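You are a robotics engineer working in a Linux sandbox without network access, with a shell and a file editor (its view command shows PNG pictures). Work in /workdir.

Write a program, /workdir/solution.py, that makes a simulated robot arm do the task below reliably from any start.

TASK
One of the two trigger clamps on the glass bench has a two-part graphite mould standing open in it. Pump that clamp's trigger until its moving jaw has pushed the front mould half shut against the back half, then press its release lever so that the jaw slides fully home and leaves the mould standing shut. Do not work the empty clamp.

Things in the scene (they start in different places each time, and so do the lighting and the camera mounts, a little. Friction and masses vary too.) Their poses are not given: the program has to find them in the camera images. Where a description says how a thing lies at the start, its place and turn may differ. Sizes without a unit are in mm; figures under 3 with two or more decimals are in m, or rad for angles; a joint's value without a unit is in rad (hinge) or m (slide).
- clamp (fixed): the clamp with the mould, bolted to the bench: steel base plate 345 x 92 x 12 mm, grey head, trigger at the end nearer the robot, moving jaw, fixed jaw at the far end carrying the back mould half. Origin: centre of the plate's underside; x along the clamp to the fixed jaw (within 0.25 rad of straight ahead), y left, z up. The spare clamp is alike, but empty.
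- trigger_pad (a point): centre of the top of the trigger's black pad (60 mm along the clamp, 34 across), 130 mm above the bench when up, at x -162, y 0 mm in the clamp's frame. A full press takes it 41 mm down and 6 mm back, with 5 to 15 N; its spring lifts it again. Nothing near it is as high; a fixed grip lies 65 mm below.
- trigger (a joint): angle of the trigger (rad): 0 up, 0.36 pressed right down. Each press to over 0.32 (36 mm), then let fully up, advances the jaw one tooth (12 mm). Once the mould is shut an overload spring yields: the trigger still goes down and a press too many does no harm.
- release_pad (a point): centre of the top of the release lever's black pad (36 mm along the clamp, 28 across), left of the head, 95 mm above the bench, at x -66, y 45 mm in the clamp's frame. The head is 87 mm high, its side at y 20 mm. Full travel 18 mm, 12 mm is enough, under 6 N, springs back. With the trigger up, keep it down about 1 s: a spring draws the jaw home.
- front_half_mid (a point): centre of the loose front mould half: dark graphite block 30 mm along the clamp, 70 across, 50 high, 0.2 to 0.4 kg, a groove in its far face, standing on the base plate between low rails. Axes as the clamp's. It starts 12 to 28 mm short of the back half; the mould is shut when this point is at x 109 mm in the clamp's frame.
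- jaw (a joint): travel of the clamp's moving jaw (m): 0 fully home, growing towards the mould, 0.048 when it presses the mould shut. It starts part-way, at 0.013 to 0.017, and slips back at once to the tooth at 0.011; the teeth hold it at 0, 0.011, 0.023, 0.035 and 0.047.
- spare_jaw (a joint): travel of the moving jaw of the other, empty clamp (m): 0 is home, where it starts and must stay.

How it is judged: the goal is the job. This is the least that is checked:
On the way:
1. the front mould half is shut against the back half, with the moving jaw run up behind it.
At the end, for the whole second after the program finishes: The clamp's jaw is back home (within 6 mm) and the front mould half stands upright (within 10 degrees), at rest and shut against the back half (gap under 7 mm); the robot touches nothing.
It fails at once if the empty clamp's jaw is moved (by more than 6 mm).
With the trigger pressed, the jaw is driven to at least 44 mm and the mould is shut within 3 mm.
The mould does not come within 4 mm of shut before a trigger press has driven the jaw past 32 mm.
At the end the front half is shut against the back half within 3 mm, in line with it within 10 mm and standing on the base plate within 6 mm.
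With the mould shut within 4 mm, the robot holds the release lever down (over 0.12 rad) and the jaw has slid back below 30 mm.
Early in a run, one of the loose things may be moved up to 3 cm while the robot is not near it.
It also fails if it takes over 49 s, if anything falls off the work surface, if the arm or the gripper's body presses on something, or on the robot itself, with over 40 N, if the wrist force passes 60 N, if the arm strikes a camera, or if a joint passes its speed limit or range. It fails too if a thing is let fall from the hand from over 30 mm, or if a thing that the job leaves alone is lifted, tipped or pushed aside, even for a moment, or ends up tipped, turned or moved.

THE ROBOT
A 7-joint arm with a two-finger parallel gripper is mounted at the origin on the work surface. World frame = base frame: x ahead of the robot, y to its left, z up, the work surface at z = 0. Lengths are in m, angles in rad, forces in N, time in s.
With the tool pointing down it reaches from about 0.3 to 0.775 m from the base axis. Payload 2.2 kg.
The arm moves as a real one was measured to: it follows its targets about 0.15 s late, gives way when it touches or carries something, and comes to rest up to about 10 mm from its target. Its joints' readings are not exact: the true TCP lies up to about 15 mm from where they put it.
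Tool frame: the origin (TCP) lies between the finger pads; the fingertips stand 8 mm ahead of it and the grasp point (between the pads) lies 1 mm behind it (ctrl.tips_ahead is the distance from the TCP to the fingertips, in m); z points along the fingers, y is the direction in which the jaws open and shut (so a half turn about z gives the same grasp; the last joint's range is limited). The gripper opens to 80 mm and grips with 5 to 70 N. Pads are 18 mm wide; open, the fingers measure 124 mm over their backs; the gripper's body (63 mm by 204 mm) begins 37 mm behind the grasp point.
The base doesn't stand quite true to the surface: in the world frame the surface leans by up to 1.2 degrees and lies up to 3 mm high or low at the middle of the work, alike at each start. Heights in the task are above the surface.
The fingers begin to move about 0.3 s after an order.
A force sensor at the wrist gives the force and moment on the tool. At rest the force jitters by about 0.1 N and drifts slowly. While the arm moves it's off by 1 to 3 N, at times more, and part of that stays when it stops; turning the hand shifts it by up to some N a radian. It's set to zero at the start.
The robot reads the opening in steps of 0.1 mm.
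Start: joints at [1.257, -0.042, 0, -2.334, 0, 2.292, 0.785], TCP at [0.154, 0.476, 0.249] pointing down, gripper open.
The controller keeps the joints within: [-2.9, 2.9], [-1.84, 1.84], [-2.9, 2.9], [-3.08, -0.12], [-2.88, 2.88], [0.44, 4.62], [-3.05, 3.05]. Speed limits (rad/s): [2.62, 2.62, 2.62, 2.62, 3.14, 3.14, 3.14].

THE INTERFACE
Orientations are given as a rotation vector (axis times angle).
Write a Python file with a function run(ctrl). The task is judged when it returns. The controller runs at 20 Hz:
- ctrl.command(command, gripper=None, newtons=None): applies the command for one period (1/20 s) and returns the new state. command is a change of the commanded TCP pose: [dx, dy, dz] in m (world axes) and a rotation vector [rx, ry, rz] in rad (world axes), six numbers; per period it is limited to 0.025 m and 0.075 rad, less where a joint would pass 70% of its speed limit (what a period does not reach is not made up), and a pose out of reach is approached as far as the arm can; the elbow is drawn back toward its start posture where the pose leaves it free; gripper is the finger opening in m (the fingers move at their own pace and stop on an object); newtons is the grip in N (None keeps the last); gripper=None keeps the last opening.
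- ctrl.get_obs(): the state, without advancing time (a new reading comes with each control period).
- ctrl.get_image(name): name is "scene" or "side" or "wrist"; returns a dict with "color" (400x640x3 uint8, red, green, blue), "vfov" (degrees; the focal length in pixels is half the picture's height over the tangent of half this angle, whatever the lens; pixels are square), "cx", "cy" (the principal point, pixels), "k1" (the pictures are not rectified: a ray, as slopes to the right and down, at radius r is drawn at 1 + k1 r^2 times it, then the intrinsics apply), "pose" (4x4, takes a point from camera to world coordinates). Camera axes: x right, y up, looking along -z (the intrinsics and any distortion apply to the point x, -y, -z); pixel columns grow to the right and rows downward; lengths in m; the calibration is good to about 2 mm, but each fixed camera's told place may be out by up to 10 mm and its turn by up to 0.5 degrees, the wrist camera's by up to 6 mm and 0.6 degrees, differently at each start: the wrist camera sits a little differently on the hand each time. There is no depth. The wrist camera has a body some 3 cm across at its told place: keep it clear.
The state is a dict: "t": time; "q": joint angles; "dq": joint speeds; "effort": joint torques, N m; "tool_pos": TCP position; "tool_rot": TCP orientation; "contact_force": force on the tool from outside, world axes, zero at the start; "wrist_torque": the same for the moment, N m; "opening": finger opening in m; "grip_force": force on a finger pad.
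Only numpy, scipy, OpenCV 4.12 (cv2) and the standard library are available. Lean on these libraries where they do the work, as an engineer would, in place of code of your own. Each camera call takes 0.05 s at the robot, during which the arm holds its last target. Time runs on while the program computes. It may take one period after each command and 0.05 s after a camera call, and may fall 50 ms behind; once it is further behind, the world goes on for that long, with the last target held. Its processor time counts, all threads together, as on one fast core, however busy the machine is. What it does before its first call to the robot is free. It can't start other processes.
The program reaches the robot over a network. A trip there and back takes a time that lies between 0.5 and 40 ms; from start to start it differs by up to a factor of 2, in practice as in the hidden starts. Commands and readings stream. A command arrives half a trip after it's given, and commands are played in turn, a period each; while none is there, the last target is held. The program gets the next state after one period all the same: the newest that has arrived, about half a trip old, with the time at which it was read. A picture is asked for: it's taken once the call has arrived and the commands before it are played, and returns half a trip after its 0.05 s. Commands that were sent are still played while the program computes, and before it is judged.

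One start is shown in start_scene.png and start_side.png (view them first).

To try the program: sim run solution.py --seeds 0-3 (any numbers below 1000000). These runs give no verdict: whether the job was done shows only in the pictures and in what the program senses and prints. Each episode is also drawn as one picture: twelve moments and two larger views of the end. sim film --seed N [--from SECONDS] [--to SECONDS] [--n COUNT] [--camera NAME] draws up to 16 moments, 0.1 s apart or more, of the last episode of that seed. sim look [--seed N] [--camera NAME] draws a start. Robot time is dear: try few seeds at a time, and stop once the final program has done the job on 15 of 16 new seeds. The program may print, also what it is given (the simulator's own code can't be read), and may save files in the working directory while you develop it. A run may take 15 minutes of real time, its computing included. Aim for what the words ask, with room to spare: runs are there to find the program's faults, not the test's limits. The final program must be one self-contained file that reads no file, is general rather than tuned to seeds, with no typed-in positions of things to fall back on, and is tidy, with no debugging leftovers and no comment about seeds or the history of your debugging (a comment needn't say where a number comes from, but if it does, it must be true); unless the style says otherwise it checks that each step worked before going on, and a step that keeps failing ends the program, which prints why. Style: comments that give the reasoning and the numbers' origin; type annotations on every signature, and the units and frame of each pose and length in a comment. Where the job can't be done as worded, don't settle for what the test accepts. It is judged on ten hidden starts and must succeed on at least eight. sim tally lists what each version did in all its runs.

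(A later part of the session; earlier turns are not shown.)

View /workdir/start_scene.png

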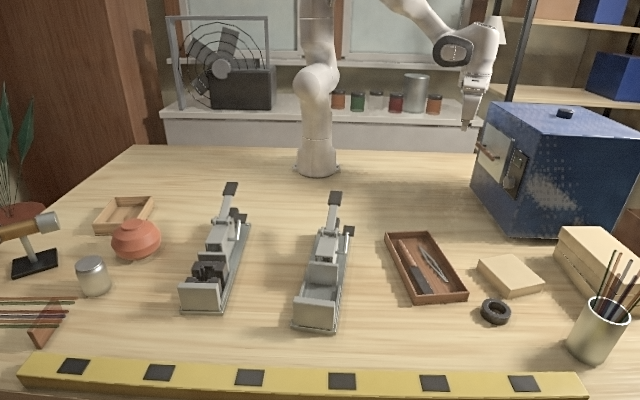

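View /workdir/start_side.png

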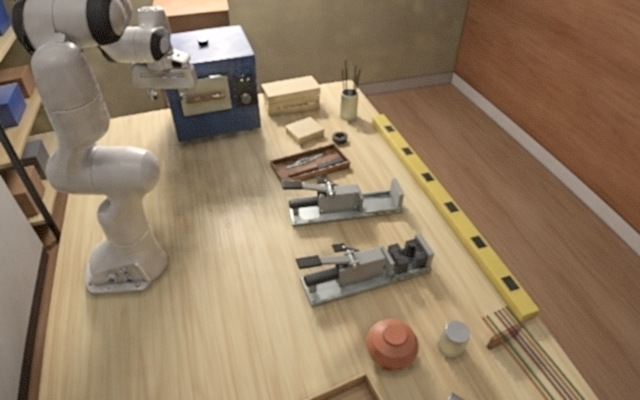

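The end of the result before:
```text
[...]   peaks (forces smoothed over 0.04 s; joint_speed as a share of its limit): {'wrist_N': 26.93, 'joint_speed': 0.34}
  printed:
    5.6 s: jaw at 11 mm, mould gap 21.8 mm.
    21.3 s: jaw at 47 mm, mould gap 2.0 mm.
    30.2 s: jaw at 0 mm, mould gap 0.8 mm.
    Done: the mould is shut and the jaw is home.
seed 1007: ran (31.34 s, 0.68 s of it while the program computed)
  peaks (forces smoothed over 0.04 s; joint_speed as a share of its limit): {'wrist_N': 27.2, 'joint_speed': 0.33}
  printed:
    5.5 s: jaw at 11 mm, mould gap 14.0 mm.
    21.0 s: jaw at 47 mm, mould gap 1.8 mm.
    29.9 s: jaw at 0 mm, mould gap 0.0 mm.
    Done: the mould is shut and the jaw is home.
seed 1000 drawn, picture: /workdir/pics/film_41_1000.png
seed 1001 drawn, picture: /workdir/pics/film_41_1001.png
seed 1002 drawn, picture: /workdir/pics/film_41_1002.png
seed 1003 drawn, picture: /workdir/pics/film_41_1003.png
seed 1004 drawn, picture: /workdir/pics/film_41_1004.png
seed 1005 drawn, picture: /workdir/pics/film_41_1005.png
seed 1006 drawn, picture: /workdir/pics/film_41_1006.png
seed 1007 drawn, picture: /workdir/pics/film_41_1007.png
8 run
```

```bash
cd /workdir; sim film --seed 1003 --from 5.7 --to 30.3 --n 2 --camera wrist; cp $(ls -t pics/part* | head -1) m.png
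```

View /workdir/m.png

View /workdir/pics/film_41_1001.png

```text
picture: /workdir/pics/part_3_1003.png
```

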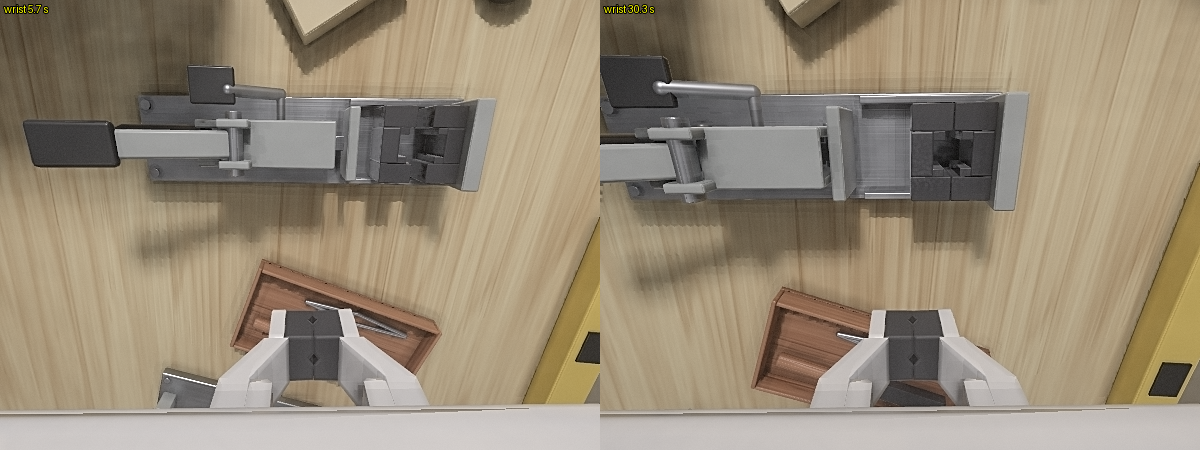

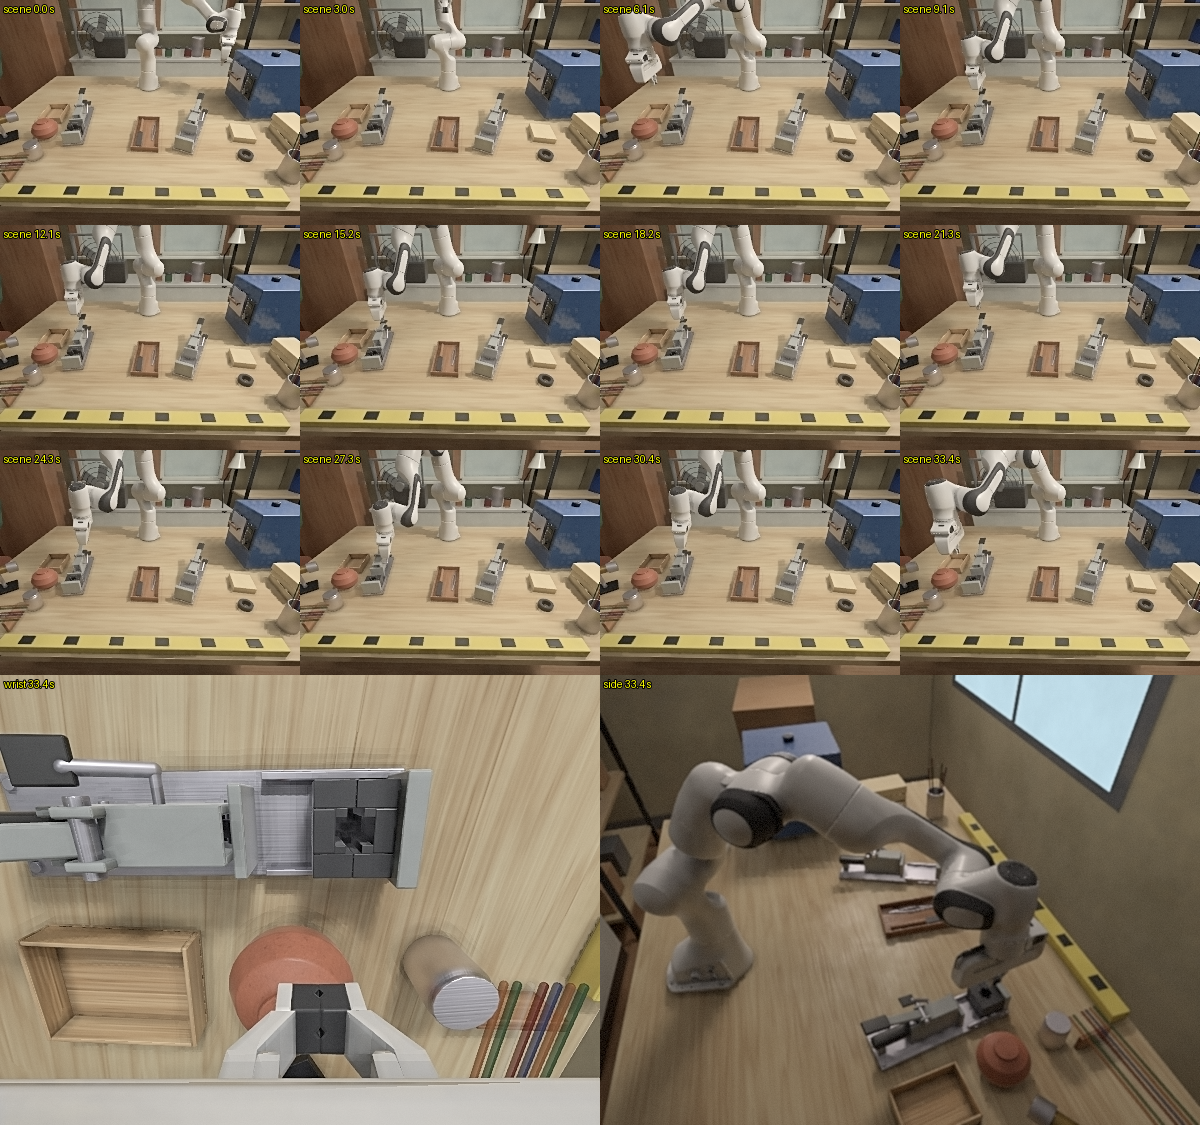

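```bash
cd /workdir; sim run solution.py --seeds 1008-1015 | grep -v drawn; sim tally; python3 -c "
import cv2,glob,numpy as np
F=[glob.glob(f'pics/film_*_{s}.png')[0] for s in range(1000,1016)]
I=[cv2.imread(f) for f in F]
W=[cv2.resize(i[675:935,:480],(480,260)) for i in I]
cv2.imwrite('m.png',np.vstack([np.hstack(W[i:i+4]) for i in range(0,16,4)]))
W=[cv2.resize(np.hstack([i[70:190,:300],i[520:640,900:]]),None,fx=1.6,fy=1.6,interpolation=cv2.INTER_CUBIC) for i in I]
cv2.imwrite('m0.png',np.vstack([np.hstack(W[i:i+2]) for i in range(0,16,2)]))"
```

View /workdir/m.png

View /workdir/m0.png

```text
seed 1008: ran (32.13 s, 0.82 s of it while the program computed)
  peaks (forces smoothed over 0.04 s; joint_speed as a share of its limit): {'wrist_N': 27.18, 'joint_speed': 0.44}
  printed:
    5.9 s: jaw at 11 mm, mould gap 21.0 mm.
    21.7 s: jaw at 47 mm, mould gap 2.5 mm.
    30.6 s: jaw at 0 mm, mould gap 2.0 mm.
    Done: the mould is shut and the jaw is home.
seed 1009: ran (31.42 s, 0.76 s of it while the program computed)
  peaks (forces smoothed over 0.04 s; joint_speed as a share of its limit): {'wrist_N': 28.51, 'joint_speed': 0.53}
  printed:
    5.6 s: jaw at 11 mm, mould gap 25.5 mm.
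    21.2 s: jaw at 47 mm, mould gap 1.8 mm.
    29.9 s: jaw at 0 mm, mould gap 1.2 mm.
    Done: the mould is shut and the jaw is home.
seed 1010: ran (35.42 s, 0.71 s of it while the program computed)
  peaks (forces smoothed over 0.04 s; joint_speed as a share of its limit): {'wrist_N': 28.25, 'joint_speed': 0.51}
  printed:
    5.9 s: jaw at 0 mm, mould gap 12.5 mm.
    25.1 s: jaw at 47 mm, mould gap 1.5 mm.
    33.9 s: jaw at 0 mm, mould gap -0.2 mm.
    Done: the mould is shut and the jaw is home.
seed 1011: ran (34.37 s, 0.9 s of it while the program computed)
  peaks (forces smoothed over 0.04 s; joint_speed as a share of its limit): {'wrist_N': 27.54, 'joint_speed': 0.34}
  printed:
    5.6 s: jaw at 0 mm, mould gap 18.8 mm.
    24.0 s: jaw at 47 mm, mould gap 1.8 mm.
    32.7 s: jaw at 0 mm, mould gap 0.0 mm.
    Done: the mould is shut and the jaw is home.
seed 1012: ran (35.23 s, 0.72 s of it while the program computed)
  peaks (forces smoothed over 0.04 s; joint_speed as a share of its limit): {'wrist_N': 27.94, 'joint_speed': 0.42}
  printed:
    5.7 s: jaw at 0 mm, mould gap 15.0 mm.
    24.8 s: jaw at 47 mm, mould gap 1.8 mm.
    33.7 s: jaw at 0 mm, mould gap 1.2 mm.
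    Done: the mould is shut and the jaw is home.
seed 1013: ran (33.28 s, 0.76 s of it while the program computed)
  peaks (forces smoothed over 0.04 s; joint_speed as a share of its limit): {'wrist_N': 27.32, 'joint_speed': 0.62}
  printed:
    5.9 s: jaw at 11 mm, mould gap 0.8 mm.
    22.4 s: jaw at 47 mm, mould gap 1.8 mm.
    31.8 s: jaw at 0 mm, mould gap 1.5 mm.
    Done: the mould is shut and the jaw is home.
seed 1014: ran (31.8 s, 0.74 s of it while the program computed)
  peaks (forces smoothed over 0.04 s; joint_speed as a share of its limit): {'wrist_N': 28.37, 'joint_speed': 0.47}
  printed:
    5.8 s: jaw at 11 mm, mould gap 19.8 mm.
    21.5 s: jaw at 47 mm, mould gap 1.8 mm.
    30.3 s: jaw at 0 mm, mould gap 1.5 mm.
    Done: the mould is shut and the jaw is home.
seed 1015: ran (36.15 s, 0.88 s of it while the program computed)
  peaks (forces smoothed over 0.04 s; joint_speed as a share of its limit): {'wrist_N': 28.12, 'joint_speed': 0.6}
  printed:
    5.6 s: jaw at 0 mm, mould gap 0.5 mm.
    25.6 s: jaw at 47 mm, mould gap 1.2 mm.
    34.5 s: jaw at 0 mm, mould gap 0.2 mm.
    Done: the mould is shut and the jaw is home.
8 run
version 1, g0.py: 1 runs, on seeds 1; peak wrist force 0 N, highest fall 0 mm, largest shift of a thing to be left alone 0 mm
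version 2, g1.py: 1 runs, on seeds 1; peak wrist force 1 N, highest fall 0 mm, largest shift of a thing to be left alone 0 mm
version 3, g2.py: 10 runs, on seeds 4-13; peak wrist force 1 N, highest fall 0 mm, largest shift of a thing to be left alone 0 mm
version 4, g2.py: 8 runs, on seeds 4-11; peak wrist force 1 N, highest fall 0 mm, largest shift of a thing to be left alone 0 mm
version 5, dev.py: 1 runs, on seeds 5; peak wrist force 37 N, highest fall 0 mm, largest shift of a thing to be left alone 0 mm
version 6, dev.py: 4 runs, on seeds 20-23; peak wrist force 25 N, highest fall 0 mm, largest shift of a thing to be left alone 0 mm
version 7, dev.py: 4 runs, on seeds 4,20-22; peak wrist force 28 N, highest fall 0 mm, largest shift of a thing to be left alone 0 mm
version 8, dev.py: 4 runs, on seeds 30-33; peak wrist force 29 N, highest fall 0 mm, largest shift of a thing to be left alone 0 mm
version 9, solution.py as it stands: 16 runs, on seeds 1000-1015; peak wrist force 28 N, highest fall 0 mm, largest shift of a thing to be left alone 0 mm
```

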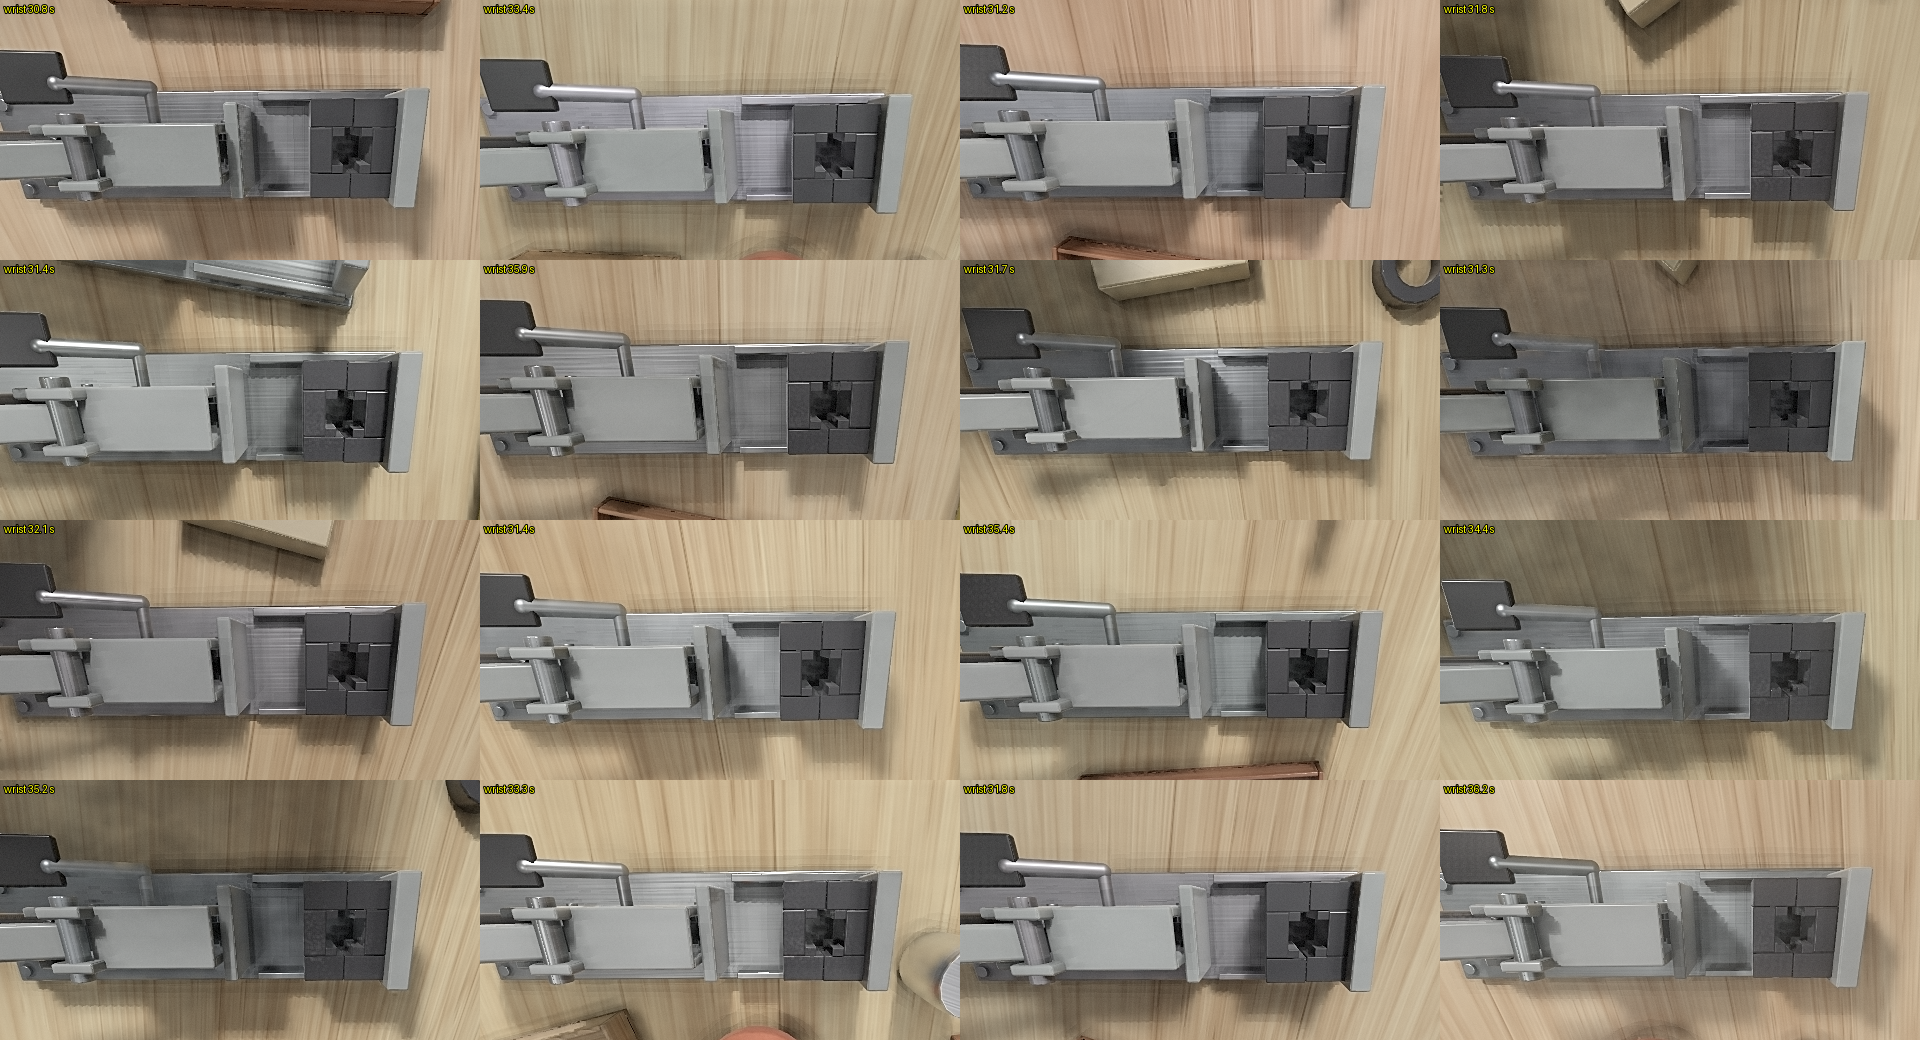

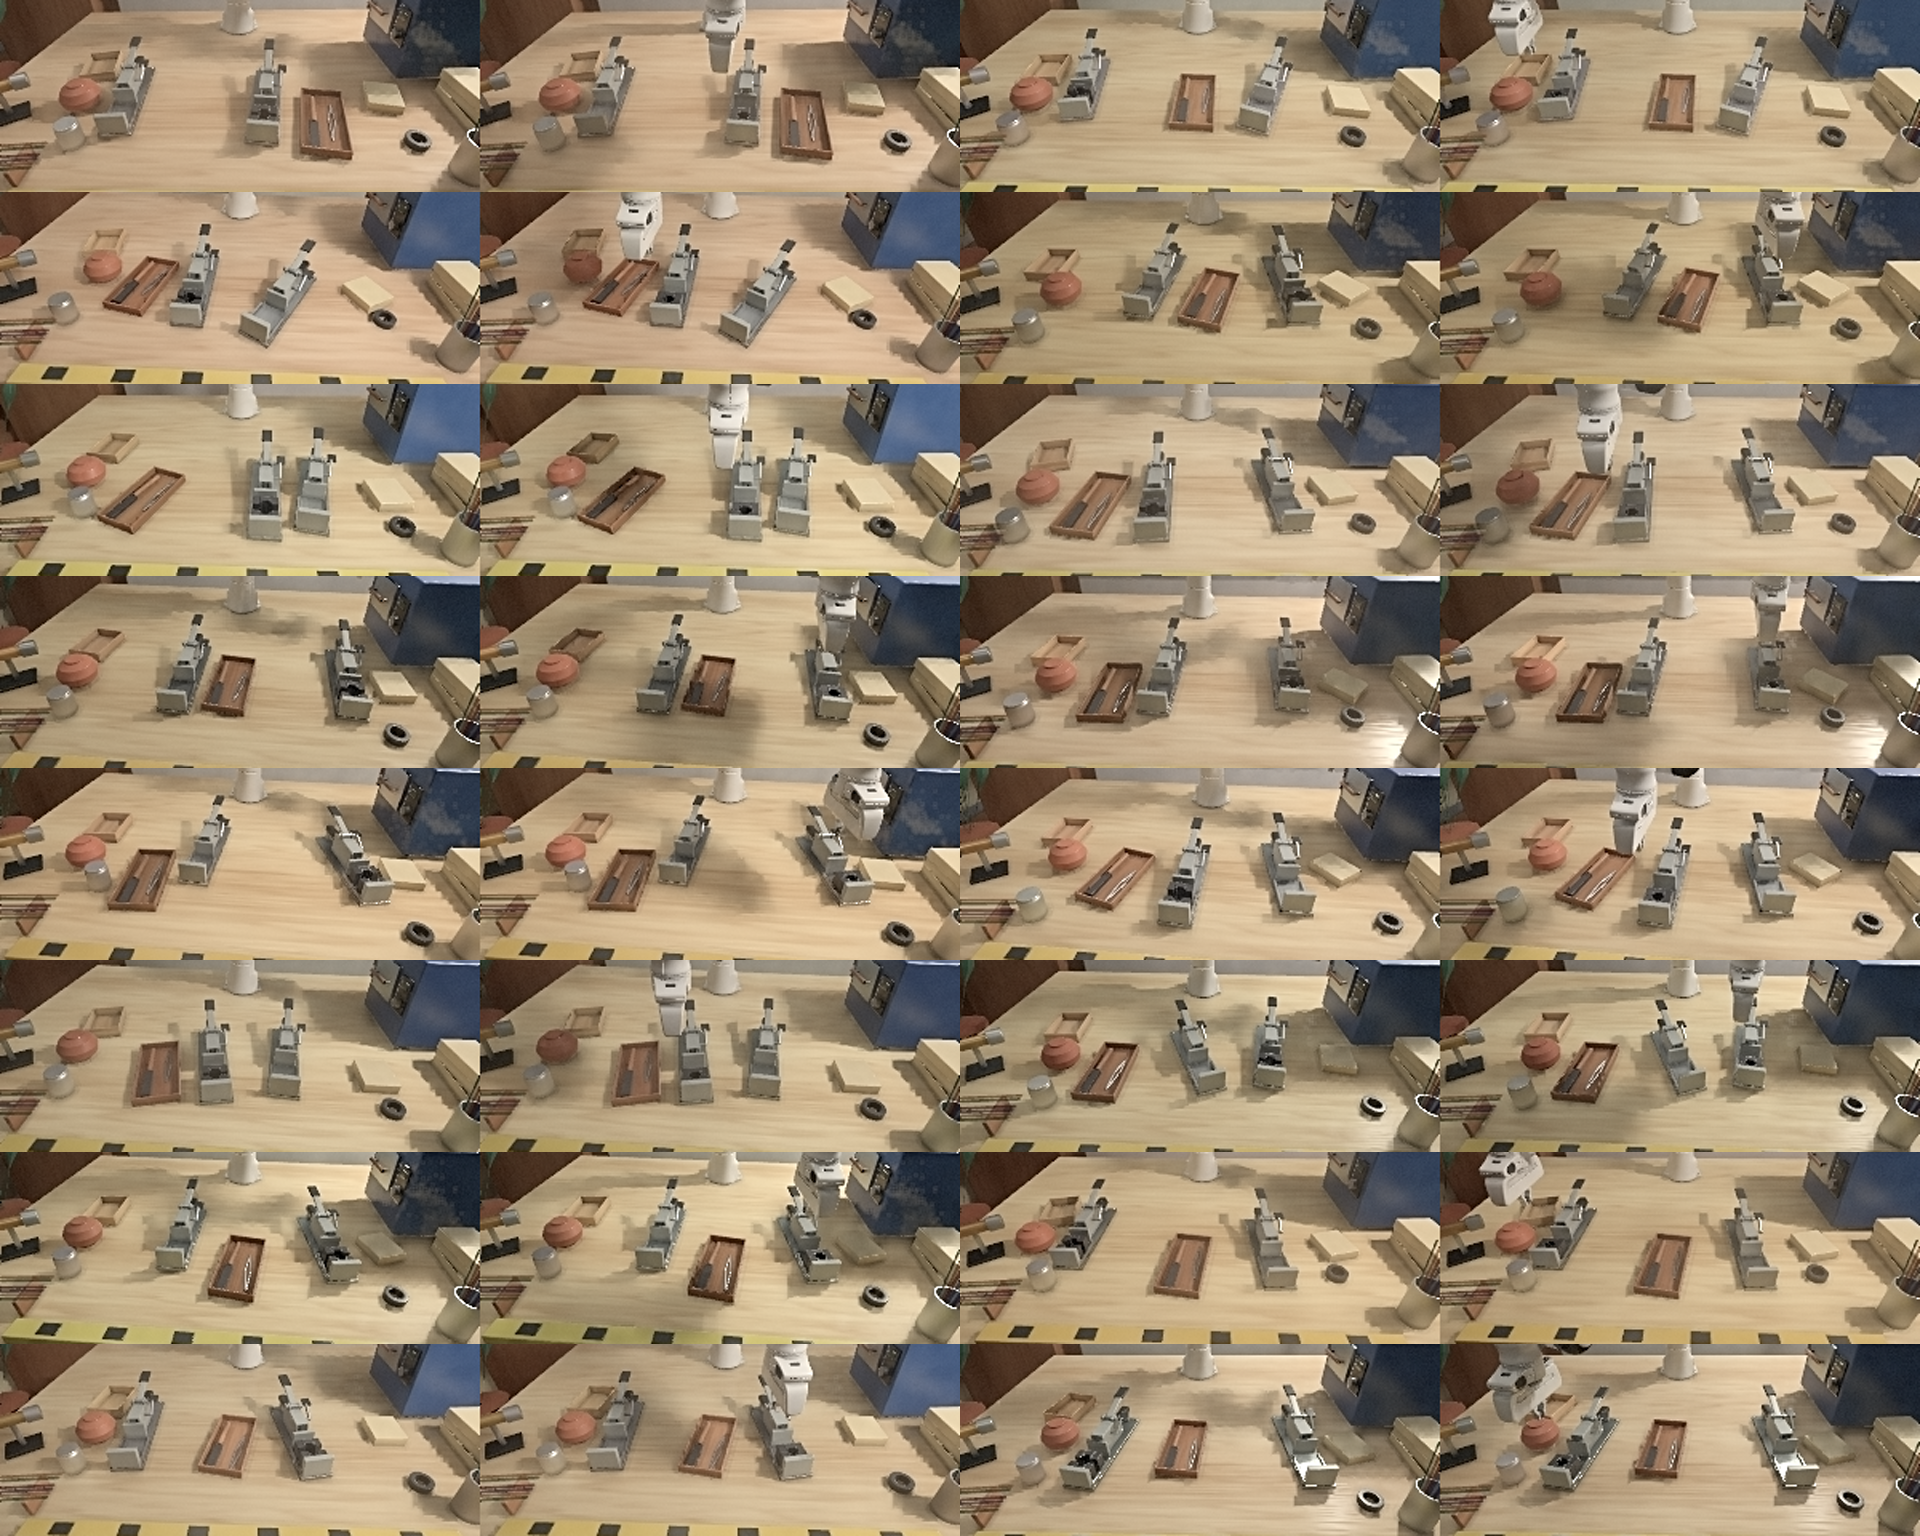

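```bash
cd /workdir; for s in 1013 1015; do sim film --seed $s --from 5.8 --to 5.9 --n 2 --camera wrist; done; python3 -c "
import cv2,glob,numpy as np
cv2.imwrite('m.png',np.hstack([cv2.resize(cv2.imread(glob.glob(f'pics/part_*_{s}.png')[0])[60:230,280:540],None,fx=3,fy=3,interpolation=cv2.INTER_CUBIC) for s in (1013,1015)]))"; mkdir -p scratch; mv $(ls *.py | grep -v '^solution.py$') d m0.png m1.png m2.png m_*.png scratch/; ls
```

View /workdir/m.png

```text
picture: /workdir/pics/part_4_1013.png
picture: /workdir/pics/part_5_1015.png
m.png
pics
scratch
solution.py
start_scene.png
start_side.png
```

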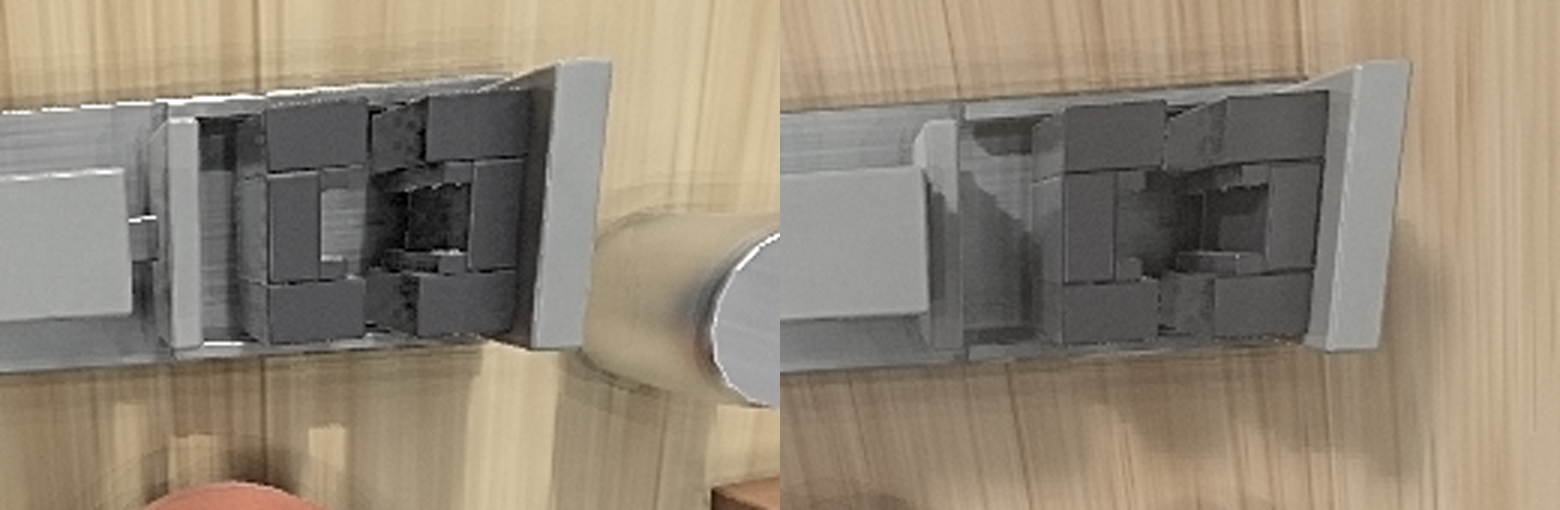

